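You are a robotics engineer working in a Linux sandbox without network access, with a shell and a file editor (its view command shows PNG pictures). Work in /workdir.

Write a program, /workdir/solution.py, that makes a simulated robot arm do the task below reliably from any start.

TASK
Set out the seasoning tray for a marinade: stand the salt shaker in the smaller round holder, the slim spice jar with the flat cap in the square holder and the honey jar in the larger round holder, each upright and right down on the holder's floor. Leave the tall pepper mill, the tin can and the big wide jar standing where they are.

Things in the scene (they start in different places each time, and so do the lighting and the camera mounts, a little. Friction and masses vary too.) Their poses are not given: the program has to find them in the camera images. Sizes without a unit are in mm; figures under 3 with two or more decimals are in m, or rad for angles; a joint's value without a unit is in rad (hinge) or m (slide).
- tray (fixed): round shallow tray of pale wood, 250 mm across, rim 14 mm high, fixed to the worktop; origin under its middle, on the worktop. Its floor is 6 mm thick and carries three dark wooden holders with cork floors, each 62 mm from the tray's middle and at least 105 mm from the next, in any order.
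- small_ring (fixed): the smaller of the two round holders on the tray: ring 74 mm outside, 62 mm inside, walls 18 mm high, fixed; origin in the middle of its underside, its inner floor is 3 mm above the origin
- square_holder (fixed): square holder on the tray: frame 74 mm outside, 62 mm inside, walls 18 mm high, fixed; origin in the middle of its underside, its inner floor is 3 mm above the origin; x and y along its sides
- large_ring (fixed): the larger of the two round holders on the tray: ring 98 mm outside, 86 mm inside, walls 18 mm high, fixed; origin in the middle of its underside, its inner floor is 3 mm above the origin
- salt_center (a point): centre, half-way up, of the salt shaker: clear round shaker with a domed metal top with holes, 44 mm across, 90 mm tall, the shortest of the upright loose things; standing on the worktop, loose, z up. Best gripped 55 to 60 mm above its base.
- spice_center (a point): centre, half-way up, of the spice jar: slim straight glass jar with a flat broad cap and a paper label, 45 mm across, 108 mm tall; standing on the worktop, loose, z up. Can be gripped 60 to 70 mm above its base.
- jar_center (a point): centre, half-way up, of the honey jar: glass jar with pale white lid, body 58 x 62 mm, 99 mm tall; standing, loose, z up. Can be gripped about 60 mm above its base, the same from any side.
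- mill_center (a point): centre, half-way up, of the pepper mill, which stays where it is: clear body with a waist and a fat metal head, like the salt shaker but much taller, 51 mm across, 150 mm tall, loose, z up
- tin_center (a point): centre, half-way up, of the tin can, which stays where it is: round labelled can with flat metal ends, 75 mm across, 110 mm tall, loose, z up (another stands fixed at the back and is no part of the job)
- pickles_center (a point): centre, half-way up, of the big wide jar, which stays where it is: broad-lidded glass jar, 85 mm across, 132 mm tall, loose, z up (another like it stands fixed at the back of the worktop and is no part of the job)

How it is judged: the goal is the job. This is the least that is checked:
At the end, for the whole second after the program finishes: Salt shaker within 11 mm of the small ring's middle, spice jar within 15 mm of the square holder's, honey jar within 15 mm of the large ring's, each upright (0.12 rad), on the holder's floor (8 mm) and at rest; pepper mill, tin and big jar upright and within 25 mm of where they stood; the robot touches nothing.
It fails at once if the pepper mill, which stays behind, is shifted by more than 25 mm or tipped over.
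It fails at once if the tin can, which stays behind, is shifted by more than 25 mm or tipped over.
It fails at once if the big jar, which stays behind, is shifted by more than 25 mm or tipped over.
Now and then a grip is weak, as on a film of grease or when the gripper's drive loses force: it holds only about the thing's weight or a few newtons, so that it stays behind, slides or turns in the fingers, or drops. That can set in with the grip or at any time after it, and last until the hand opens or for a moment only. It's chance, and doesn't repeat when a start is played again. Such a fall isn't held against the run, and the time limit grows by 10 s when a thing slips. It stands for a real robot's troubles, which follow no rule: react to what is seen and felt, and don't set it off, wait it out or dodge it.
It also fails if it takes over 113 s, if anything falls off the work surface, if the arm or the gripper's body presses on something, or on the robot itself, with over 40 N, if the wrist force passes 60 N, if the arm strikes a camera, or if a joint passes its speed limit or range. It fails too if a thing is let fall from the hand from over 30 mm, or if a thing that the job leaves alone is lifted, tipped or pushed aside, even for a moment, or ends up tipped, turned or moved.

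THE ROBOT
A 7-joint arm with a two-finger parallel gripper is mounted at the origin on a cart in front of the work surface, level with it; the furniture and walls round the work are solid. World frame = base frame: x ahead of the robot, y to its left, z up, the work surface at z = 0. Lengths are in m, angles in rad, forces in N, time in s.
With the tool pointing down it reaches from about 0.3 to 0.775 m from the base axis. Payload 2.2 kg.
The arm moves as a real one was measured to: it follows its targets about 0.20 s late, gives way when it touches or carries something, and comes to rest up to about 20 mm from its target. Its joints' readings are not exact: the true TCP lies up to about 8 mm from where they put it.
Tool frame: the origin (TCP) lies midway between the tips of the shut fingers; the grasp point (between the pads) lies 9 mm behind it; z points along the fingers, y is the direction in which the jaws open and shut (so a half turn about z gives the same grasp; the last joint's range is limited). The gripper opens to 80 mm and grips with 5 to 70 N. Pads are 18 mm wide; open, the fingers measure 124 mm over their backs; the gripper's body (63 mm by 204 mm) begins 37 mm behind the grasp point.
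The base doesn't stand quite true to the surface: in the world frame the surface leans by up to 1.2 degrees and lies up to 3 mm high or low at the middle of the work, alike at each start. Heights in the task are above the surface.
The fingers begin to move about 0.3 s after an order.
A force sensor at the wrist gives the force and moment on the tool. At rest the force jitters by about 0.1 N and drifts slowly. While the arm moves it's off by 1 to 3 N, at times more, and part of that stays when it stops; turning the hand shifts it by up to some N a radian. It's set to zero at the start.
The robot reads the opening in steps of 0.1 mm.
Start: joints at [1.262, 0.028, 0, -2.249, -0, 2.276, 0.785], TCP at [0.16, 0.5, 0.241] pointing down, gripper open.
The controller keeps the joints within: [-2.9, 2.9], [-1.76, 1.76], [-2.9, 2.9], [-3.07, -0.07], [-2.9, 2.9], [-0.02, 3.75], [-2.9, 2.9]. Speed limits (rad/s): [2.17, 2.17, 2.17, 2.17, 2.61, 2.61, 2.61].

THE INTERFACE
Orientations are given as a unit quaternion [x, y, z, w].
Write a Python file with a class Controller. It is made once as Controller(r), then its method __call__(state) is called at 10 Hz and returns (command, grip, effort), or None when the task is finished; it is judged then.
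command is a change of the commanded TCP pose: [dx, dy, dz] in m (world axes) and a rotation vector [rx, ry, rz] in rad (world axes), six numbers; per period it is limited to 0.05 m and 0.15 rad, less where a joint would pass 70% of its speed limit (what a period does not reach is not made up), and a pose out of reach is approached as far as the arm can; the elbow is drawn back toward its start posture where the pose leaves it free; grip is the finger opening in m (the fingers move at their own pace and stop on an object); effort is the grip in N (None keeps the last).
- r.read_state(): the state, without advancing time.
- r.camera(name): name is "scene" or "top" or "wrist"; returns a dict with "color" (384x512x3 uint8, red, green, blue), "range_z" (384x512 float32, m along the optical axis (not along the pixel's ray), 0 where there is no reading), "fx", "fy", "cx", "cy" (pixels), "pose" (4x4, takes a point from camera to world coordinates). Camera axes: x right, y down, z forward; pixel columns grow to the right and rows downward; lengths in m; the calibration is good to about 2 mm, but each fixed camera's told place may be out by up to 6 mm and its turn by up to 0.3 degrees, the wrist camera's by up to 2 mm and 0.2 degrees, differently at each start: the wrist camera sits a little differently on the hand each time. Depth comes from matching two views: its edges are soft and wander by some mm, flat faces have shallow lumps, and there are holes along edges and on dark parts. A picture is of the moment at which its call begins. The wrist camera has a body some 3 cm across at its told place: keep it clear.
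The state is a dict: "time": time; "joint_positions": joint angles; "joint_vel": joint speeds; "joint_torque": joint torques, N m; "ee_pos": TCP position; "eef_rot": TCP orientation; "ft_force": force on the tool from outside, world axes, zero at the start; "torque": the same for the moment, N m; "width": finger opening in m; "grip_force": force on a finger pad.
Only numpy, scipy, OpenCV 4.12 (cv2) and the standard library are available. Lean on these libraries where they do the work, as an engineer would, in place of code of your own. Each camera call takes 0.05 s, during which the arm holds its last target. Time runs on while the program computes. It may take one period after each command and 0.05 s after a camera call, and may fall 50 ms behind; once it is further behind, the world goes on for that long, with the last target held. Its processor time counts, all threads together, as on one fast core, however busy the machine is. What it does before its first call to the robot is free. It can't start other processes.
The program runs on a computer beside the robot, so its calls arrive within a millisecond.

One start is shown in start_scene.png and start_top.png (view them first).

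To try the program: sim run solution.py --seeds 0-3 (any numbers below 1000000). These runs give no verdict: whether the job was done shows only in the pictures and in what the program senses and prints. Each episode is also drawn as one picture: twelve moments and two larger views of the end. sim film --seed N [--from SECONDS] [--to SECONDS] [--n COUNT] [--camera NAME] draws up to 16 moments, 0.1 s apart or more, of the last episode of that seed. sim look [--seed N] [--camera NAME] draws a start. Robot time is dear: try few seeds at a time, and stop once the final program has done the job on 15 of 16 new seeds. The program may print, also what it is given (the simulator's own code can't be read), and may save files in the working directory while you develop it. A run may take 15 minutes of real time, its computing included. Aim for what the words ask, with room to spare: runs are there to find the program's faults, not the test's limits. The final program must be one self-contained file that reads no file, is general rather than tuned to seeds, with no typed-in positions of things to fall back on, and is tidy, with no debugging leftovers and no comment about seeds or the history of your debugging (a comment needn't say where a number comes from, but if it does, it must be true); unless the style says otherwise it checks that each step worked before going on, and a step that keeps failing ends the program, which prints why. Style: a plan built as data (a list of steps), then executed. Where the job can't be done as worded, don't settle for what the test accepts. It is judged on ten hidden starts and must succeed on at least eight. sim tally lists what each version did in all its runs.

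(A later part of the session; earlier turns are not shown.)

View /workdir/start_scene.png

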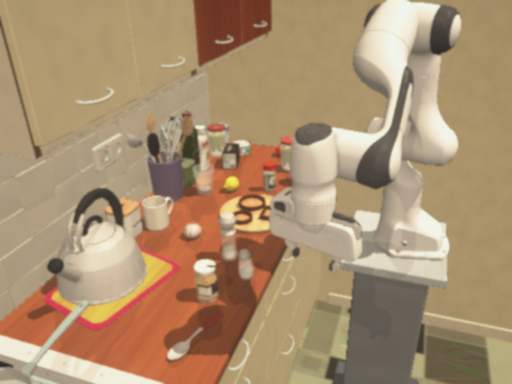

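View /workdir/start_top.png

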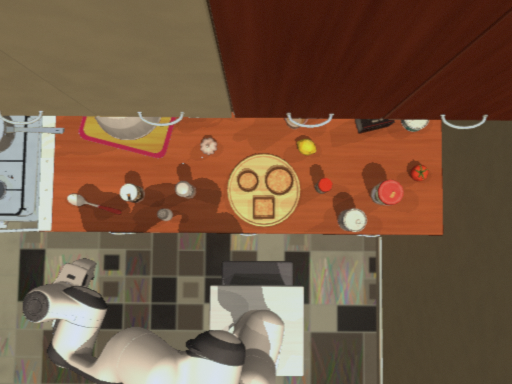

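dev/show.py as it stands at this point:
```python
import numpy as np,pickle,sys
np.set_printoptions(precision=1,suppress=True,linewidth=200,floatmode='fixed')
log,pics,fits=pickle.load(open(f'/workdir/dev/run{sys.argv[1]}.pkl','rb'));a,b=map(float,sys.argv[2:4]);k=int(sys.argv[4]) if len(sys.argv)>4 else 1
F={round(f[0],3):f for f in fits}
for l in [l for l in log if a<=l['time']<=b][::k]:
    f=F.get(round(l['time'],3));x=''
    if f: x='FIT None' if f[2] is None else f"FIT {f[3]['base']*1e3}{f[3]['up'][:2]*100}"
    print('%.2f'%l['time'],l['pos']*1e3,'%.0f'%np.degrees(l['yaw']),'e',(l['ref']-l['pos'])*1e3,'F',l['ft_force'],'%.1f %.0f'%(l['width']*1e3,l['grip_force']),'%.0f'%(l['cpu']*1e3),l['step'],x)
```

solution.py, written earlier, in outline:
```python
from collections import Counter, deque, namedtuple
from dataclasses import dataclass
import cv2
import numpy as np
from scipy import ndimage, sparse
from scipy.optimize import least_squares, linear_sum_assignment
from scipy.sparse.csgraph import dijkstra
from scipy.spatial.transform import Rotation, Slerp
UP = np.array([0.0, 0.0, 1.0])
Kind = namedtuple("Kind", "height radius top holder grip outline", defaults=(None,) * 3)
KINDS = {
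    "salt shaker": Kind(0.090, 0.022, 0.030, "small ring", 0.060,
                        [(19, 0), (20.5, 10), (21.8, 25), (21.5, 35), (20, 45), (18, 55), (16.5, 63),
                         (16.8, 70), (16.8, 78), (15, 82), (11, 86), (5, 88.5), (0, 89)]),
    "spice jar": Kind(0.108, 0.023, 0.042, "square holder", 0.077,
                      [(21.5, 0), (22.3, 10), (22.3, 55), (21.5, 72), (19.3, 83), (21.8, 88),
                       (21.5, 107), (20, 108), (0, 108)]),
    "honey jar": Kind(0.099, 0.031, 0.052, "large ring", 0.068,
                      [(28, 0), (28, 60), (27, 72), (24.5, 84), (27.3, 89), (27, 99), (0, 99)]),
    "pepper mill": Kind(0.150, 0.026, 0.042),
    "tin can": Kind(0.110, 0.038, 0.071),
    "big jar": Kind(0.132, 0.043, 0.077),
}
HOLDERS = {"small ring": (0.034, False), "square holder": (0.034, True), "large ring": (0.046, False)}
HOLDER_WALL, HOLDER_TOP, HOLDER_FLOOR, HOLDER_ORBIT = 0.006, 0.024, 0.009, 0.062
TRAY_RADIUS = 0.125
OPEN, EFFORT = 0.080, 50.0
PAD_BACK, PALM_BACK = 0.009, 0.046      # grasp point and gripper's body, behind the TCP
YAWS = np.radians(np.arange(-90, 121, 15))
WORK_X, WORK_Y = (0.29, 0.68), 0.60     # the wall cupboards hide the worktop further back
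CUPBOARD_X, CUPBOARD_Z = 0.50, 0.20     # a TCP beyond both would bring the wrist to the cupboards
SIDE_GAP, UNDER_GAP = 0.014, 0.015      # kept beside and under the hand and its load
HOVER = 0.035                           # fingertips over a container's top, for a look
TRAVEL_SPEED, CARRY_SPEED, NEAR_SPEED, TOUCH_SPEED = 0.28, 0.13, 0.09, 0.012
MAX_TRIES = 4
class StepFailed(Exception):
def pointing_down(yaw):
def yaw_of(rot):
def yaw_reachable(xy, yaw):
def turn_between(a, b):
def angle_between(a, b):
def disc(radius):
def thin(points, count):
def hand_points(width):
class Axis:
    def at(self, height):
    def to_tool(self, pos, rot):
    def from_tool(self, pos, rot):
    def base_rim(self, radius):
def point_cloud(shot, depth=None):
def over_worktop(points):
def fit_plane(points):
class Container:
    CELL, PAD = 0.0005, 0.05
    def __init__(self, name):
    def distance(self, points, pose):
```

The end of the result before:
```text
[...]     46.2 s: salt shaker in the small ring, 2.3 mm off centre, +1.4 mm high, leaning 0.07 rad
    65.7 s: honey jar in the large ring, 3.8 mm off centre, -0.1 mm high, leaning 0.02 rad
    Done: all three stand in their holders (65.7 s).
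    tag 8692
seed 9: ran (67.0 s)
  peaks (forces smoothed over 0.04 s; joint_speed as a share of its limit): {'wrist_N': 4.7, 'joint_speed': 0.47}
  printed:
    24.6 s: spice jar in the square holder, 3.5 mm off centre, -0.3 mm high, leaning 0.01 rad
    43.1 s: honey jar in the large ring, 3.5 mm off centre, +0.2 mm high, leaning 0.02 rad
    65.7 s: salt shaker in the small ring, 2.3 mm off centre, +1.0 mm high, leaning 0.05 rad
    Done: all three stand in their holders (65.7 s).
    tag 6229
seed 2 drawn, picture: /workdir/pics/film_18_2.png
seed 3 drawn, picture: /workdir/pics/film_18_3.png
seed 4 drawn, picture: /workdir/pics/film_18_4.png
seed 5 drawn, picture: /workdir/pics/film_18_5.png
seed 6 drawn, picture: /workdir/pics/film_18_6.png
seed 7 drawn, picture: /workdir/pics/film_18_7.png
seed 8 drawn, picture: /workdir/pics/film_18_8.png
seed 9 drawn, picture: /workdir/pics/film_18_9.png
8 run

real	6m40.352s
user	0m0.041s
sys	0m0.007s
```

```bash
cd /workdir; cat > dev/off.py <<'E'
import sys,pickle,numpy as np,cv2
sys.path.insert(0,'/workdir')
from solution import *
def load(tag):
    log,pics,fits=pickle.load(open(f'/workdir/dev/run{tag}.pkl','rb'))
    class Rb:
        i=0
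        def camera(s,n): s.i+=1; return pics[s.i-1][2]
        def read_state(s): return pics[s.i][1]
    c=Controller(Rb()); c.arm=Arm(log[0]); list(c.survey())
    c.arm.sense(pics[3][1]); c.fly_to=lambda *a: iter(()); c.arm.settle=lambda *a,**k: iter(())
    list(c.measure_holders()); return c,log
def draw(h,w,paths=()):
    im=cv2.applyColorMap((h/.2*255).clip(0,255).astype(np.uint8),cv2.COLORMAP_TURBO); im=cv2.resize(im,None,fx=5,fy=5,interpolation=0)
    for p in paths:
        for q in p:
            a=((q[:2]-w.corner)/w.CELL*5+2).astype(int); cv2.circle(im,(int(a[1]),int(a[0])),2,(255,255,255),-1)
    return im[::-1,::-1][170:640,150:1450]
if __name__=='__main__':
    c,log=load(sys.argv[1]); w=c.worktop
    for k in c.containers: print(k.name,k.pose.base.round(3))
    print(c.holders)
    k=c.containers[2]; c.containers[1].pose.base=c.holders['square holder'].origin+[0,0,.009]
    c.held=Axis(np.array([0,0,.059]),-UP); c.arm.width=.06
    l=[l for l in log if l['time']<29.2][-1]; seated=c.holders['large ring'].origin+[0,0,.068]
    r=w.low_route(l['pos'],l['yaw'],seated,w.yaw_costs(seated,k),c.hand_shape(k),k)
    off=c.hand_shape(k)@pointing_down(r[:,2]).as_matrix().transpose(0,2,1)
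    print(np.c_[r,w.lowest(w.heights(SIDE_GAP,k),r[:,:2],off)].round(3)[::3])
    cv2.imwrite('dev/a.png',np.vstack([draw(w.heights(0),w,[r]),draw(w.heights(SIDE_GAP),w,[r])]))
E
python3 dev/off.py 8180
cat > dev/slips.py <<'E'
import pickle,glob,numpy as np
for f in sorted(glob.glob('/workdir/dev/run*.pkl')):
    log,pics,fits=pickle.load(open(f,'rb')); F={round(x[0],3):x for x in fits}
    g=np.array([l['grip_force']>0 for l in log]);out=[]
    from scipy import ndimage as n
    for s in n.find_objects(n.label(g)[0]):
        L=log[s[0]][2:]
        if not L: continue
        b=np.array([F[round(l['time'],3)][3]['base'] for l in L if round(l['time'],3) in F and F[round(l['time'],3)][3]])
        out.append('w%.1f dw%.1f f%.0f dz%.1f'%(L[0]['width']*1e3,np.ptp([l['width'] for l in L])*1e3,min(l['grip_force'] for l in L),np.ptp(b[:,2])*1e3 if len(b) else -1))
    print(f[-8:-4],' | '.join(out))
E
python3 dev/slips.py
```

View /workdir/dev/a.png

```text
salt shaker [0.474 0.408 0.   ]
spice jar [0.481 0.21  0.   ]
honey jar [ 0.471 -0.421  0.   ]
pepper mill [ 0.397 -0.314  0.   ]
tin can [0.388 0.318 0.   ]
big jar [ 0.496 -0.23   0.   ]
{'small ring': Holder(half=0.034, square=False, origin=array([ 0.51055272, -0.07245323,  0.00252885]), angle=np.float64(0.0)), 'square holder': Holder(half=0.034, square=True, origin=array([0.51948899, 0.03491246, 0.00179108]), angle=np.float64(1.485365115450614)), 'large ring': Holder(half=0.046, square=False, origin=array([ 0.42224311, -0.01105101,  0.00111035]), angle=np.float64(0.0))}
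[[ 0.466 -0.427 -0.26   0.061]
 [ 0.466 -0.427 -0.261  0.061]
 [ 0.481 -0.425 -0.262  0.061]
 [ 0.51  -0.414 -0.262  0.061]
 [ 0.54  -0.406 -0.255  0.061]
 [ 0.559 -0.398  0.031  0.061]
 [ 0.567 -0.385  0.486  0.061]
 [ 0.57  -0.357  0.524  0.088]
 [ 0.57  -0.327  0.524  0.088]
 [ 0.57  -0.297  0.524  0.134]
 [ 0.57  -0.267  0.524  0.193]
 [ 0.57  -0.237  0.524  0.193]
 [ 0.57  -0.207  0.524  0.193]
 [ 0.569 -0.177  0.524  0.105]
 [ 0.561 -0.147  0.524  0.073]
 [ 0.549 -0.117  0.524  0.08 ]
 [ 0.52  -0.087  0.524  0.08 ]
 [ 0.49  -0.058  0.524  0.08 ]
 [ 0.46  -0.042  0.524  0.079]
 [ 0.432 -0.019  0.524  0.08 ]
 [ 0.422 -0.011  0.524  0.08 ]
 [ 0.422 -0.011  0.524  0.08 ]]
0334 w58.1 dw0.0 f48 dz0.4 | w43.4 dw0.0 f50 dz1.1 | w34.7 dw0.0 f49 dz0.5
3074 w34.0 dw0.0 f49 dz0.5 | w43.1 dw0.0 f50 dz0.7 | w60.1 dw0.0 f50 dz0.4
4826 w34.7 dw0.0 f49 dz0.5 | w59.4 dw0.0 f50 dz0.3 | w43.4 dw0.0 f50 dz0.8
6127 w43.5 dw0.0 f50 dz0.8 | w34.3 dw0.0 f48 dz0.5 | w53.6 dw0.4 f27 dz3.0
6229 w43.3 dw0.0 f50 dz0.9 | w53.5 dw0.0 f50 dz0.4 | w33.6 dw0.0 f49 dz0.6
7062 w55.9 dw0.0 f48 dz0.4 | w43.4 dw0.0 f50 dz0.7 | w34.2 dw0.0 f49 dz0.6
8180 w43.4 dw0.0 f50 dz0.5 | w59.2 dw6.3 f16 dz4.1 | w53.2 dw0.0 f50 dz0.4 | w56.3 dw0.0 f48 dz0.3 | w55.8 dw0.0 f48 dz0.3
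8692 w43.0 dw0.0 f50 dz0.3 | w34.0 dw0.0 f49 dz0.6 | w59.6 dw0.0 f50 dz0.5
9341 w34.1 dw0.0 f49 dz0.6 | w53.5 dw0.0 f50 dz0.4 | w43.5 dw0.0 f50 dz0.9
```

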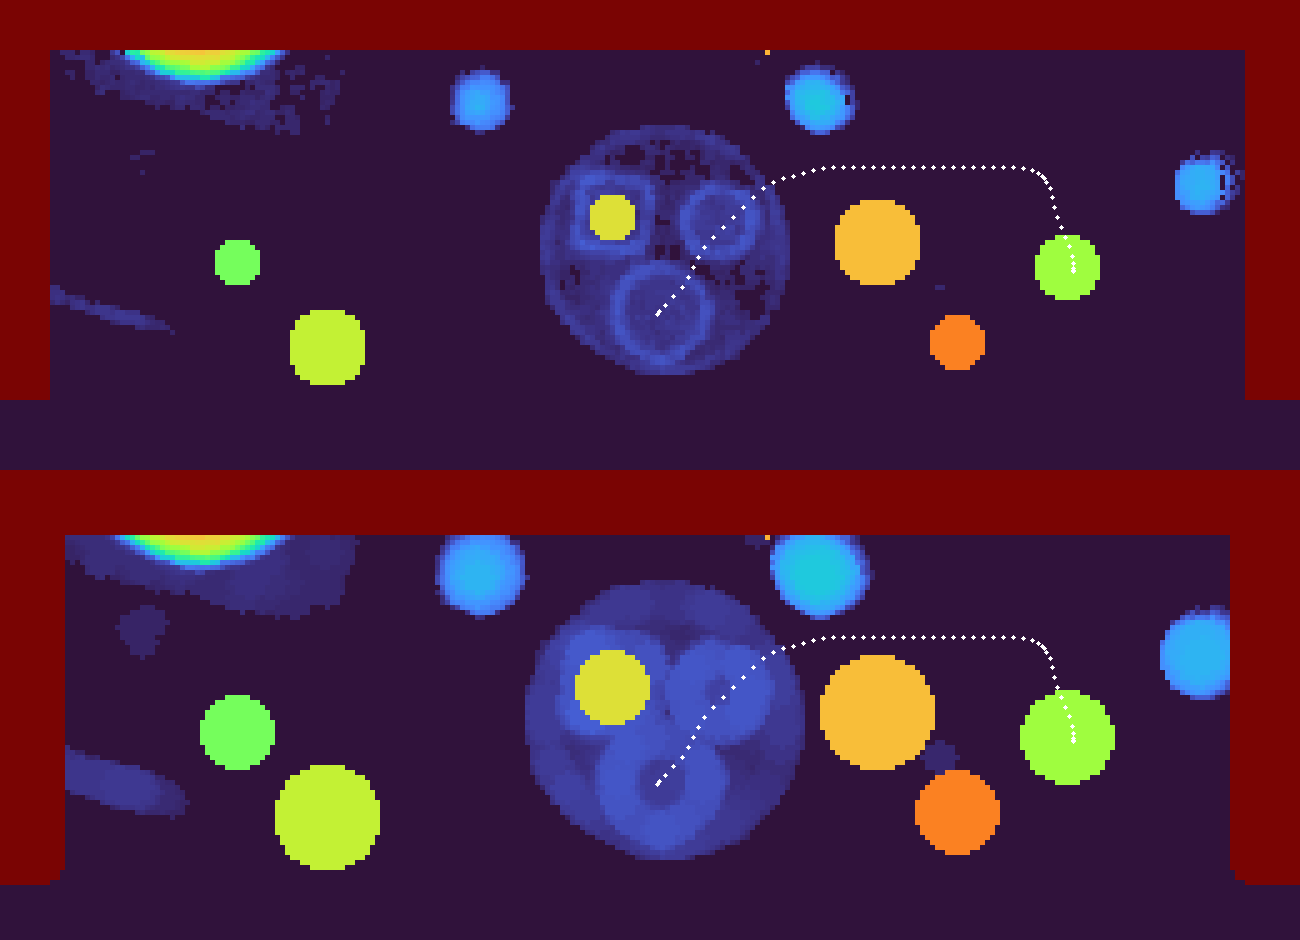

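```bash
cd /workdir; python3 dev/show.py 8180 26.5 34 | cut -c1-170; python3 dev/show.py 6127 45 60 | cut -c1-170 | awk 'NR%2==0 || !/ 50 /'
```

```text
26.55 [ 464.7 -426.0   61.5] -14 e [ 0.0  0.4 -0.2] F [ 0.7 -2.3  0.3] 80.0 0 0 pick_up/set_fingers/wait 
26.65 [ 464.7 -426.0   61.5] -14 e [ 0.0  0.4 -0.3] F [ 0.8 -2.2  0.2] 80.0 0 1 pick_up/set_fingers/wait 
26.75 [ 464.7 -426.0   61.5] -14 e [ 0.0  0.4 -0.3] F [ 0.9 -2.3  0.4] 80.0 0 0 pick_up/set_fingers/wait 
26.85 [ 464.7 -426.0   61.5] -14 e [ 0.0  0.4 -0.2] F [ 1.0 -2.3  0.4] 80.0 0 0 pick_up/set_fingers/wait 
26.95 [ 464.7 -426.0   61.5] -14 e [-0.0  0.4 -0.2] F [ 1.0 -2.1  0.3] 73.9 0 0 pick_up/set_fingers/wait 
27.05 [ 464.7 -426.0   61.4] -14 e [-0.0  0.4 -0.2] F [ 1.5 -0.4  1.1] 64.3 1 0 pick_up/set_fingers 
27.15 [ 464.9 -425.9   61.4] -14 e [-0.2  0.3 -0.2] F [ 0.9 -2.2  0.6] 59.2 50 0 pick_up/set_fingers 
27.25 [ 464.9 -425.9   61.4] -14 e [-0.2  0.3  0.2] F [ 0.7 -2.3  1.5] 59.2 50 15 pick_up/move/follow FIT [-0.7  1.4 58.8][ 1.1 -1.9]
27.40 [ 465.0 -426.1   61.4] -14 e [-0.3  0.5  2.0] F [ 0.6 -2.0  0.8] 53.6 16 18 pick_up/move/follow FIT [-1.4  1.2 58.8][ 1.4 -1.7]
27.55 [ 465.0 -426.1   61.4] -14 e [-0.3  0.5  5.4] F [ 0.7 -2.0  0.9] 53.6 16 17 pick_up/move/follow FIT [-1.3  0.7 58.8][ 1.2 -1.2]
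27.70 [ 465.1 -426.0   61.4] -14 e [-0.3  0.4  9.8] F [ 0.8 -2.1  0.7] 53.6 16 18 pick_up/move/follow FIT [-1.0  0.7 58.9][ 0.7 -1.1]
27.85 [ 465.1 -426.1   61.5] -14 e [-0.3  0.5 12.9] F [ 0.5 -2.2 -0.4] 53.6 16 13 pick_up/move/follow FIT [-1.1  0.6 58.9][ 0.9 -0.9]
28.00 [ 465.3 -426.5   62.5] -15 e [-0.6  0.9 13.5] F [ 1.0 -2.5 -0.8] 53.6 16 15 pick_up/move/follow FIT [-1.4  0.7 60.0][ 1.2 -0.9]
28.15 [ 466.0 -427.2   65.6] -15 e [-1.3  1.6 10.6] F [ 0.7 -2.4 -2.4] 53.0 50 20 pick_up/move/follow FIT [-1.7  1.1 62.8][ 0.8 -1.2]
28.30 [ 465.8 -427.1   66.9] -15 e [-1.0  1.5  9.4] F [ 1.4 -2.3 -3.3] 53.0 50 14 pick_up/settle FIT [-2.0  0.9 62.7][ 1.2 -1.2]
28.45 [ 465.5 -426.9   67.8] -15 e [-0.8  1.3  8.4] F [ 0.9 -1.9 -3.7] 53.0 50 17 pick_up/settle FIT [-1.6  0.1 62.8][ 0.7 -0.2]
28.60 [ 465.4 -426.8   69.7] -15 e [-0.7  1.1  6.5] F [ 1.0 -2.7 -3.9] 53.0 50 18 pick_up/settle FIT [-1.8  0.7 62.8][ 1.0 -0.9]
28.75 [ 465.5 -426.7   72.0] -15 e [-0.8  1.1  4.2] F [ 1.0 -2.4 -4.4] 53.0 50 17 pick_up/settle FIT [-1.8  0.5 62.7][ 0.9 -0.9]
28.90 [ 465.6 -426.7   74.1] -15 e [-0.9  1.1  2.2] F [ 0.7 -2.4 -3.6] 53.0 50 14 pick_up/settle FIT [-1.6  1.2 62.9][ 0.8 -1.4]
29.05 [ 465.7 -426.7   75.5] -15 e [-1.0  1.1  0.8] F [ 0.6 -2.7 -4.0] 53.0 50 14 pick_up/settle FIT [-1.7  1.3 62.8][ 0.8 -1.6]
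29.20 [ 465.7 -426.6   76.2] -15 e [-1.0  1.0  0.1] F [ 0.7 -2.7 -4.0] 53.0 50 63 free_hand/wait FIT [-1.7  1.4 62.8][ 0.8 -1.6]
29.35 [ 465.7 -426.6   76.4] -15 e [-0.9  1.0 -0.2] F [ 0.6 -2.5 -4.0] 53.0 50 0 free_hand/wait 
29.45 [ 465.7 -426.6   76.4] -15 e [-0.9  0.9 -0.2] F [ 0.6 -2.6 -3.5] 53.0 50 0 free_hand/wait 
29.55 [ 465.7 -426.5   76.4] -15 e [-1.0  0.9 -0.2] F [ 0.6 -2.6 -3.8] 53.0 50 0 free_hand/touch_down/wait 
29.65 [ 465.7 -426.5   76.4] -15 e [-1.0  0.9 -1.4] F [ 0.8 -2.6 -3.7] 53.0 50 0 free_hand/touch_down 
29.75 [ 465.7 -426.5   76.4] -15 e [-0.9  0.9 -2.5] F [ 1.2 -2.6 -3.7] 53.0 50 0 free_hand/touch_down 
29.85 [ 465.6 -426.4   76.3] -15 e [-0.9  0.8 -3.6] F [ 0.9 -2.9 -3.7] 53.0 50 0 free_hand/touch_down 
29.95 [ 465.3 -426.2   76.0] -15 e [-0.6  0.6 -4.5] F [ 1.0 -2.2 -3.9] 53.0 50 1 free_hand/touch_down 
30.05 [ 464.9 -425.8   75.6] -15 e [-0.2  0.2 -5.3] F [ 0.9 -2.1 -3.6] 53.0 50 0 free_hand/touch_down 
30.15 [ 464.4 -425.4   75.0] -15 e [ 0.3 -0.2 -6.0] F [ 0.6 -2.3 -3.7] 53.0 50 1 free_hand/touch_down 
30.25 [ 464.0 -425.0   74.6] -15 e [ 0.7 -0.6 -6.7] F [ 0.6 -2.3 -3.5] 53.0 50 0 free_hand/touch_down 
30.35 [ 463.6 -424.7   74.1] -15 e [ 1.2 -0.9 -7.5] F [ 0.8 -3.0 -3.6] 53.0 50 0 free_hand/touch_down 
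30.45 [ 463.1 -424.3   73.6] -15 e [ 1.6 -1.3 -8.2] F [ 0.5 -2.6 -3.4] 53.0 50 0 free_hand/touch_down 
30.55 [ 462.7 -423.9   73.2] -15 e [ 2.0 -1.7 -9.0] F [ 0.8 -2.9 -3.3] 53.0 50 0 free_hand/touch_down 
30.65 [ 462.3 -423.6   72.8] -15 e [ 2.4 -2.1 -9.7] F [ 0.6 -2.5 -3.9] 53.0 50 0 free_hand/touch_down 
30.75 [ 461.9 -423.2   72.3] -15 e [  2.9  -2.4 -10.5] F [ 0.8 -2.4 -3.8] 53.0 50 1 free_hand/touch_down 
30.85 [ 461.4 -422.8   71.8] -15 e [  3.3  -2.8 -11.2] F [ 1.2 -2.2 -3.7] 53.0 50 0 free_hand/touch_down 
30.95 [ 461.1 -422.5   71.3] -15 e [  3.6  -3.1 -11.9] F [ 0.7 -2.8 -3.3] 53.0 50 0 free_hand/touch_down 
31.05 [ 460.8 -422.3   70.5] -15 e [  4.0  -3.3 -12.3] F [ 0.9 -2.3 -3.1] 53.0 50 1 free_hand/touch_down 
31.15 [ 460.5 -422.0   69.5] -15 e [  4.3  -3.6 -12.4] F [ 1.3 -3.4 -3.8] 53.0 50 0 free_hand/touch_down 
31.25 [ 460.1 -421.7   68.3] -15 e [  4.7  -3.9 -12.5] F [ 0.4 -2.2 -3.7] 53.0 50 1 free_hand/touch_down 
31.35 [ 459.6 -421.3   67.1] -15 e [  5.1  -4.3 -12.5] F [ 0.2 -2.0 -3.7] 53.0 50 0 free_hand/touch_down 
31.45 [ 459.3 -421.0   66.0] -15 e [  5.4  -4.6 -12.5] F [ 0.7 -2.1 -3.3] 53.0 50 1 free_hand/touch_down 
31.55 [ 459.3 -421.1   65.8] -15 e [  5.4  -4.5 -13.6] F [ 0.2 -2.3 -2.5] 53.0 50 0 free_hand/touch_down 
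31.65 [ 459.4 -421.1   65.8] -15 e [  5.3  -4.5 -14.8] F [ 0.4 -2.3 -1.7] 53.0 50 0 free_hand/touch_down 
31.75 [ 459.5 -421.2   65.8] -15 e [ 5.3 -4.4 -2.0] F [-0.2 -2.1 -1.0] 53.0 50 0 free_hand/open_and_rise/set_fingers/wait 
31.85 [ 459.6 -421.3   65.8] -15 e [ 5.1 -4.3 -2.0] F [ 0.2 -2.1 -1.3] 53.0 50 0 free_hand/open_and_rise/set_fingers/wait 
31.95 [ 459.6 -421.3   65.9] -15 e [ 5.1 -4.3 -2.1] F [ 0.2 -2.6 -3.6] 53.0 50 1 free_hand/open_and_rise/set_fingers/wait 
32.05 [ 459.7 -421.3   65.9] -15 e [ 5.0 -4.3 -2.1] F [ 0.3 -2.3 -3.4] 53.0 50 0 free_hand/open_and_rise/set_fingers/wait 
32.15 [ 460.1 -421.6   67.0] -15 e [ 4.6 -4.0 -3.2] F [ 0.8 -1.9 -0.2] 59.1 0 0 free_hand/open_and_rise/set_fingers/wait 
32.25 [ 461.0 -422.4   69.6] -15 e [ 3.7 -3.2 -5.8] F [ 0.8 -3.0  0.2] 68.7 0 0 free_hand/open_and_rise/set_fingers 
32.35 [ 461.7 -422.9   71.6] -15 e [ 3.0 -2.7 -7.9] F [ 0.7 -2.8  1.5] 77.6 0 1 free_hand/open_and_rise/set_fingers 
32.45 [ 461.9 -423.1   72.4] -15 e [ 2.8 -2.5 -8.6] F [ 0.8 -2.2  0.6] 79.8 0 0 free_hand/open_and_rise/set_fingers 
32.55 [ 461.9 -423.1   72.4] -15 e [ 2.8 -2.5 -7.4] F [ 0.7 -2.5  0.4] 80.0 0 0 free_hand/open_and_rise/move/follow 
32.65 [ 461.9 -423.2   72.4] -15 e [ 2.8 -2.4 -3.8] F [ 0.7 -1.9  0.2] 80.0 0 0 free_hand/open_and_rise/move/follow 
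32.75 [ 461.9 -423.2   72.4] -15 e [ 2.9 -2.4  2.2] F [ 0.7 -2.1  0.4] 80.0 0 1 free_hand/open_and_rise/move/follow 
32.85 [ 461.9 -423.3   72.6] -15 e [ 2.8 -2.3 10.4] F [ 0.7 -1.5  0.1] 80.0 0 0 free_hand/open_and_rise/move/follow 
32.95 [ 462.4 -423.8   74.3] -15 e [ 2.3 -1.8 19.5] F [ 1.3 -1.4 -0.5] 80.0 0 2 free_hand/open_and_rise/move/follow 
33.05 [ 463.7 -424.9   78.6] -15 e [ 1.1 -0.7 27.2] F [ 0.9 -1.6  0.0] 80.0 0 0 free_hand/open_and_rise/move/follow 
33.15 [ 464.7 -425.9   85.7] -15 e [ 0.0  0.3 30.5] F [ 0.2 -2.5 -0.0] 80.0 0 0 free_hand/open_and_rise/move/follow 
33.25 [ 465.3 -426.5   95.8] -15 e [-0.6  0.9 28.4] F [-0.0 -2.2  0.8] 80.0 0 1 free_hand/open_and_rise/move/follow 
33.35 [ 465.7 -426.9  107.7] -15 e [-1.0  1.3 22.2] F [ 0.5 -2.7  0.1] 80.0 0 0 free_hand/open_and_rise/move/follow 
33.45 [ 465.9 -427.1  119.2] -15 e [-1.2  1.5 13.9] F [ 0.9 -3.2  0.4] 80.0 0 1 free_hand/open_and_rise/move/follow 
33.55 [ 465.8 -427.1  128.6] -15 e [-1.1  1.5  5.4] F [ 0.9 -1.7  0.3] 80.0 0 1 free_hand/open_and_rise/move/follow 
33.65 [ 465.7 -427.0  135.0] -15 e [-0.9  1.4 -1.0] F [ 0.1 -1.7  0.7] 80.0 0 0 free_hand/open_and_rise/settle 
33.75 [ 465.5 -426.8  138.2] -15 e [-0.8  1.2 -4.2] F [ 1.3 -1.8  0.3] 80.0 0 1 free_hand/open_and_rise/settle 
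33.85 [ 465.3 -426.7  138.7] -15 e [-0.9  1.3 -4.7] F [ 1.1 -2.5  0.4] 80.0 0 7 approach/fly_to/travel/follow 
33.95 [ 465.1 -426.4  138.6] -15 e [-1.4  1.6 -4.6] F [ 0.8 -2.5  0.5] 80.0 0 1 approach/fly_to/travel/follow 
45.00 [ 476.4 -445.5  116.4] -14 e [-0.5  0.1 -5.4] F [-0.6 -1.7 -0.3] 80.0 0 0 pick_up/move/follow 
45.10 [ 476.5 -445.7  116.0] -14 e [-0.6  0.3 -9.2] F [-0.6 -1.8 -0.0] 80.0 0 0 pick_up/move/follow 
45.20 [ 476.6 -445.8  114.4] -14 e [ -0.7   0.4 -13.0] F [-0.1 -1.4 -0.1] 80.0 0 0 pick_up/move/follow 
45.30 [ 476.6 -445.8  111.5] -14 e [ -0.7   0.4 -16.1] F [-0.2 -1.3  0.2] 80.0 0 0 pick_up/move/follow 
45.40 [ 476.6 -445.8  107.0] -14 e [ -0.7   0.3 -17.6] F [-0.8 -1.0  0.6] 80.0 0 0 pick_up/move/follow 
45.50 [ 476.5 -445.6  101.3] -14 e [ -0.6   0.2 -17.9] F [-0.7 -2.6 -0.8] 80.0 0 0 pick_up/move/follow 
45.60 [ 476.3 -445.5   94.9] -14 e [ -0.4   0.0 -17.4] F [-0.2 -3.8 -0.3] 80.0 0 0 pick_up/move/follow 
45.70 [ 476.0 -445.3   88.4] -15 e [ -0.1  -0.1 -15.9] F [-0.1 -3.1 -0.2] 80.0 0 1 pick_up/move/follow 
45.80 [ 475.8 -445.1   82.1] -15 e [  0.1  -0.3 -13.4] F [-0.6 -1.9  0.0] 80.0 0 0 pick_up/move/follow 
45.90 [ 475.5 -445.0   76.3] -15 e [  0.4  -0.5 -10.3] F [-0.2 -1.6  0.5] 80.0 0 0 pick_up/move/follow 
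46.00 [ 475.2 -444.8   71.4] -15 e [ 0.7 -0.7 -6.7] F [-0.5 -0.9  1.2] 80.0 0 0 pick_up/move/follow 
46.10 [ 475.1 -444.7   67.7] -15 e [ 0.8 -0.8 -3.3] F [-0.3 -1.0  0.6] 80.0 0 0 pick_up/move/follow 
46.20 [ 475.1 -444.8   65.3] -15 e [ 0.8 -0.7 -0.8] F [-0.6 -1.0 -0.5] 80.0 0 0 pick_up/settle 
46.30 [ 475.3 -445.0   64.1] -15 e [ 0.6 -0.5  0.3] F [-0.4 -1.8 -0.3] 80.0 0 0 pick_up/settle 
46.40 [ 475.6 -445.2   63.9] -15 e [ 0.3 -0.2  0.5] F [-0.4 -1.4  0.0] 80.0 0 0 pick_up/set_fingers/wait 
46.50 [ 475.9 -445.5   64.2] -15 e [0.0 0.0 0.2] F [-0.2 -1.7 -0.2] 80.0 0 0 pick_up/set_fingers/wait 
46.60 [ 476.1 -445.7   64.4] -15 e [-0.2  0.2  0.0] F [ 0.0 -1.8 -0.3] 80.0 0 2 pick_up/set_fingers/wait 
46.70 [ 476.2 -445.7   64.5] -15 e [-0.2  0.3 -0.0] F [-0.2 -1.7 -0.2] 80.0 0 0 pick_up/set_fingers/wait 
46.80 [ 476.2 -445.8   64.4] -15 e [-0.3  0.3 -0.0] F [-0.4 -1.6 -0.4] 73.9 0 0 pick_up/set_fingers/wait 
46.90 [ 476.2 -445.8   64.4] -15 e [-0.2  0.3  0.0] F [-0.6 -1.6 -0.6] 64.3 0 1 pick_up/set_fingers 
47.00 [ 476.3 -445.7   64.4] -15 e [-0.4  0.3  0.1] F [-1.1 -1.6  0.3] 55.9 48 0 pick_up/set_fingers 
47.10 [ 476.3 -445.7   64.3] -15 e [-0.3  0.3  0.4] F [-1.0 -1.2  0.5] 55.8 48 15 pick_up/move/follow FIT [-1.1  0.9 58.9][ 1.4 -3.3]
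47.25 [ 476.6 -445.9   64.5] -15 e [-0.7  0.5  2.1] F [-0.6 -1.2  0.6] 53.6 28 16 pick_up/move/follow FIT [-3.2  0.5 58.9][ 1.3 -2.1]
47.40 [ 476.6 -445.9   64.5] -15 e [-0.7  0.5  5.5] F [-0.7 -1.2  0.3] 53.6 28 18 pick_up/move/follow FIT [-3.2  0.7 59.0][ 1.3 -2.3]
47.55 [ 476.6 -445.9   64.5] -15 e [-0.7  0.5  9.9] F [-0.5 -1.0 -0.6] 53.6 28 15 pick_up/move/follow FIT [-3.1  0.9 58.9][ 1.2 -2.5]
47.70 [ 476.7 -446.0   64.5] -15 e [-0.8  0.5 13.0] F [-0.5 -1.1 -1.0] 53.6 27 14 pick_up/move/follow FIT [-3.4  0.9 58.9][ 1.5 -2.4]
47.85 [ 476.8 -446.5   65.0] -15 e [-0.9  1.1 14.2] F [-0.6 -1.1 -2.1] 53.6 27 14 pick_up/move/follow FIT [-3.4  0.7 59.3][ 1.3 -2.0]
48.00 [ 477.3 -447.1   66.7] -15 e [-1.4  1.7 12.7] F [-1.3 -1.3 -2.3] 53.6 27 18 pick_up/move/follow FIT [-3.7  0.8 61.1][ 1.4 -2.4]
48.30 [ 476.8 -447.2   68.8] -15 e [-0.8  1.7 10.6] F [-0.6 -1.3 -5.2] 53.2 50 18 pick_up/settle FIT [-3.8  1.3 61.7][ 1.4 -2.9]
48.60 [ 476.9 -447.2   73.7] -15 e [-1.0  1.7  5.7] F [-1.0 -2.2 -4.4] 53.2 50 17 pick_up/settle FIT [-4.0  0.4 61.6][ 1.7 -1.8]
48.90 [ 477.4 -447.1   78.3] -15 e [-1.5  1.7  1.1] F [-0.4 -2.0 -4.5] 53.2 50 17 pick_up/settle FIT [-3.7  0.8 61.7][ 1.3 -2.2]
49.20 [ 477.6 -447.1   79.7] -15 e [-0.3  3.0  0.7] F [-0.4 -1.9 -4.8] 53.2 50 79 carry/travel/follow FIT [-3.8 -0.0 61.8][ 1.4 -1.2]
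49.50 [ 478.3 -446.2   80.0] -15 e [ 2.3 25.2  0.3] F [-1.0 -2.3 -4.5] 53.2 50 22 carry/travel/follow FIT [-4.0  0.5 61.7][ 1.7 -1.7]
49.80 [ 482.6 -431.8   81.8] -16 e [ 6.8 48.4 -1.6] F [ 0.2 -3.3 -4.6] 53.2 50 16 carry/travel/follow FIT [-3.8  0.8 61.8][ 1.4 -2.3]
50.10 [ 492.1 -393.2   81.8] -15 e [ 6.8 47.4 -1.8] F [-0.2 -3.4 -4.7] 53.2 50 18 carry/travel/follow FIT [-3.6 -0.2 61.8][ 1.2 -1.2]
50.40 [ 501.9 -351.0   81.6] -13 e [-1.9 34.3 -1.7] F [-1.5 -0.6 -3.4] 53.2 50 20 carry/travel/follow FIT [-3.7  0.3 61.7][ 1.2 -1.7]
50.70 [ 503.9 -319.3   81.3] -4 e [-3.9 41.5 -1.5] F [-0.1  0.4 -4.3] 53.2 50 15 carry/travel/follow FIT [-3.7  0.6 61.7][ 1.4 -2.1]
51.00 [ 503.1 -282.0   80.8] -0 e [-3.1 43.2 -0.9] F [-1.0 -2.5 -6.2] 53.2 50 16 carry/travel/follow FIT [-3.8 -0.3 61.7][ 1.4 -1.0]
51.30 [ 502.6 -240.3   81.1] 1 e [-10.1  31.4  -1.3] F [ 0.6 -0.5 -6.1] 53.2 50 18 carry/travel/follow FIT [-3.6  0.6 61.8][ 1.1 -1.9]
51.60 [ 497.4 -204.2   81.2] 9 e [-32.0  23.4  -1.5] F [-0.5 -0.9 -4.0] 53.2 50 19 carry/travel/follow FIT [-3.5  0.9 61.7][ 1.0 -2.4]
51.90 [ 473.1 -180.4   79.9] 14 e [-35.2  27.2  -0.4] F [ 0.7 -1.6 -4.2] 53.2 50 19 carry/travel/follow FIT [-4.1  0.4 61.6][ 1.8 -1.7]
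52.20 [ 443.2 -153.1   80.1] 15 e [-22.5  26.1   9.1] F [-1.0  0.1 -6.4] 53.2 50 16 carry/travel/follow FIT [-3.8  0.3 61.6][ 1.4 -1.7]
52.50 [ 417.2 -126.1   84.5] 6 e [ 2.8 37.1  7.2] F [-2.0 -4.3 -4.5] 53.2 50 21 carry/travel/follow FIT [-3.6  0.2 61.6][ 1.3 -1.4]
52.80 [413.9 -89.7  95.3] 1 e [ 6.1 38.6  2.8] F [-0.6 -2.0 -4.5] 53.2 50 18 carry/travel/follow FIT [-3.6  0.7 61.6][ 1.2 -2.3]
53.10 [414.2 -49.5  99.0] 0 e [ 5.8 37.5 -0.9] F [-0.7 -0.0 -4.8] 53.2 50 17 carry/travel/follow FIT [-3.9  0.2 61.6][ 1.5 -1.8]
53.40 [415.2 -10.7 101.9] 0 e [ 4.9 35.6 -3.5] F [ 0.8  0.2 -4.1] 53.2 50 16 carry/travel/follow FIT [-3.9  1.1 61.5][ 1.6 -2.6]
53.70 [414.3  28.0 102.6] 0 e [ 9.3 13.4 -5.5] F [-0.8 -2.4 -4.9] 53.2 50 16 carry/travel/follow FIT [-3.9 -0.2 61.6][ 1.4 -1.1]
54.00 [412.2  49.2 102.9] 0 e [12.1 -7.7 -5.8] F [ 0.2 -0.7 -4.4] 53.2 50 19 carry/settle FIT [-3.6  0.7 61.6][ 1.2 -2.2]
54.30 [414.7  49.2 101.9] -0 e [ 9.6 -7.7 -4.8] F [-0.2 -1.3 -5.6] 53.2 50 19 carry/settle FIT [-3.4  1.1 61.7][ 0.9 -2.7]
54.60 [419.9  44.7  99.2] -1 e [ 4.4 -3.2 -2.1] F [-0.8 -1.8 -4.6] 53.2 50 18 carry/settle FIT [-3.7  0.4 61.6][ 1.3 -1.7]
54.90 [423.4  43.0  97.1] -1 e [ 0.9 -1.5  0.0] F [-0.6 -2.0 -5.2] 53.2 50 19 carry/settle FIT [-3.9  0.3 61.5][ 1.6 -1.6]
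55.20 [424.7  42.4  96.4] -1 e [-0.1 -0.6  0.6] F [-0.2 -1.7 -5.1] 53.2 50 40 set_down/move/follow FIT [-3.8  0.6 61.6][ 1.5 -2.1]
55.55 [425.1  41.8  96.4] -1 e [ 1.6  2.3 -0.2] F [-0.1 -1.2 -4.9] 53.2 50 18 set_down/move/follow FIT [-3.8  0.6 61.7][ 1.5 -2.0]
55.85 [426.3  43.3  96.4] -0 e [ 1.1  1.7 -0.5] F [ 0.1 -2.0 -4.8] 53.2 50 25 set_down/move/follow FIT [-3.9  0.9 61.7][ 1.5 -2.4]
56.15 [427.7  44.9  95.8] 0 e [-0.3  0.0 -0.6] F [-0.0 -0.8 -4.9] 53.2 50 19 set_down/move/follow FIT [-3.7 -0.3 61.7][ 1.4 -1.2]
56.40 [428.3  44.7  95.6] 0 e [-0.8  0.3 -5.1] F [-0.1 -1.6 -4.4] 53.2 50 0 set_down/move/follow 
56.60 [428.9  44.0  94.7] 0 e [ -1.5   0.9 -10.3] F [-0.1 -1.5 -4.5] 53.2 50 0 set_down/move/follow 
56.80 [428.5  43.8  90.0] 0 e [-1.1  1.1 -9.7] F [-0.2 -2.4 -4.0] 53.2 50 0 set_down/move/follow 
57.00 [427.8  44.1  83.7] 0 e [-0.4  0.8 -4.7] F [ 0.2 -2.0 -5.5] 53.2 50 0 set_down/move/follow 
57.20 [427.8  44.4  79.6] 0 e [-0.4  0.6 -0.7] F [-0.3 -1.8 -4.3] 53.2 50 0 set_down/settle 
57.40 [428.2  44.6  78.5] 0 e [-0.7  0.4  0.4] F [ 0.1 -1.3 -4.8] 53.2 50 0 set_down/touch_down/wait 
57.60 [428.4  44.6  78.5] 0 e [-1.0  0.3 -2.0] F [-0.2 -1.3 -4.7] 53.2 50 0 set_down/touch_down 
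57.80 [428.6  44.6  77.9] 0 e [-1.1  0.4 -3.8] F [-0.4 -1.0 -4.4] 53.2 50 1 set_down/touch_down 
58.00 [428.3  44.5  75.7] 0 e [-0.9  0.4 -4.0] F [ 0.2 -1.4 -4.8] 53.2 50 0 set_down/touch_down 
58.20 [428.8  44.5  74.5] 0 e [-1.4  0.4 -5.2] F [-0.8 -1.1 -3.2] 53.2 50 0 set_down/touch_down 
58.40 [429.4  44.6  74.5] 0 e [-2.0  0.4 -2.0] F [-0.8 -1.4 -0.6] 53.2 50 0 let_go/open_and_rise/set_fingers/wait 
58.60 [429.8  44.7  74.5] 0 e [-2.4  0.3 -2.0] F [-0.7 -1.5 -2.4] 53.2 50 1 let_go/open_and_rise/set_fingers/wait 
58.80 [430.7  44.7  75.0] 0 e [-3.2  0.2 -2.5] F [-0.4 -1.0 -0.3] 59.5 0 0 let_go/open_and_rise/set_fingers/wait 
58.90 [432.1  44.9  75.7] 0 e [-4.7  0.1 -3.3] F [-0.3 -1.2 -0.3] 68.9 0 0 let_go/open_and_rise/set_fingers 
59.00 [432.8  45.0  76.1] 0 e [-5.4 -0.0 -3.6] F [-0.0 -1.1  0.3] 77.8 0 0 let_go/open_and_rise/set_fingers 
59.10 [432.9  45.0  76.1] 0 e [-5.5 -0.1 -3.7] F [-0.5 -1.2  0.2] 79.8 0 0 let_go/open_and_rise/set_fingers 
59.20 [432.9  45.0  76.1] 0 e [-5.5 -0.1 -2.5] F [-0.5 -1.1  0.3] 80.0 0 0 let_go/open_and_rise/move/follow 
59.30 [432.9  45.0  76.1] 0 e [-5.5 -0.1  1.1] F [-0.7 -1.3  0.0] 80.0 0 1 let_go/open_and_rise/move/follow 
59.40 [432.9  45.1  76.1] 0 e [-5.5 -0.1  7.1] F [-0.6 -1.4  0.2] 80.0 0 0 let_go/open_and_rise/move/follow 
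59.50 [433.0  45.0  76.2] 0 e [-5.5 -0.0 15.5] F [-0.6 -1.5  0.0] 80.0 0 0 let_go/open_and_rise/move/follow 
59.60 [433.1  44.8  77.1] 0 e [-5.7  0.2 25.4] F [-0.2 -1.4  0.9] 80.0 0 0 let_go/open_and_rise/move/follow 
59.70 [433.1  44.3  80.5] 0 e [-5.6  0.6 34.0] F [-0.4 -1.7 -0.5] 80.0 0 0 let_go/open_and_rise/move/follow 
59.80 [433.3  43.8  87.4] 0 e [-5.9  1.2 38.2] F [ 0.1 -1.0 -0.6] 80.0 0 0 let_go/open_and_rise/move/follow 
59.90 [433.9  43.4  97.6] 0 e [-6.4  1.5 36.8] F [-0.5 -0.4  0.6] 80.0 0 0 let_go/open_and_rise/move/follow 
60.00 [434.4  43.4 109.8] 0 e [-6.9  1.6 31.0] F [-1.1  0.4 -0.5] 80.0 0 2 let_go/open_and_rise/move/follow
```

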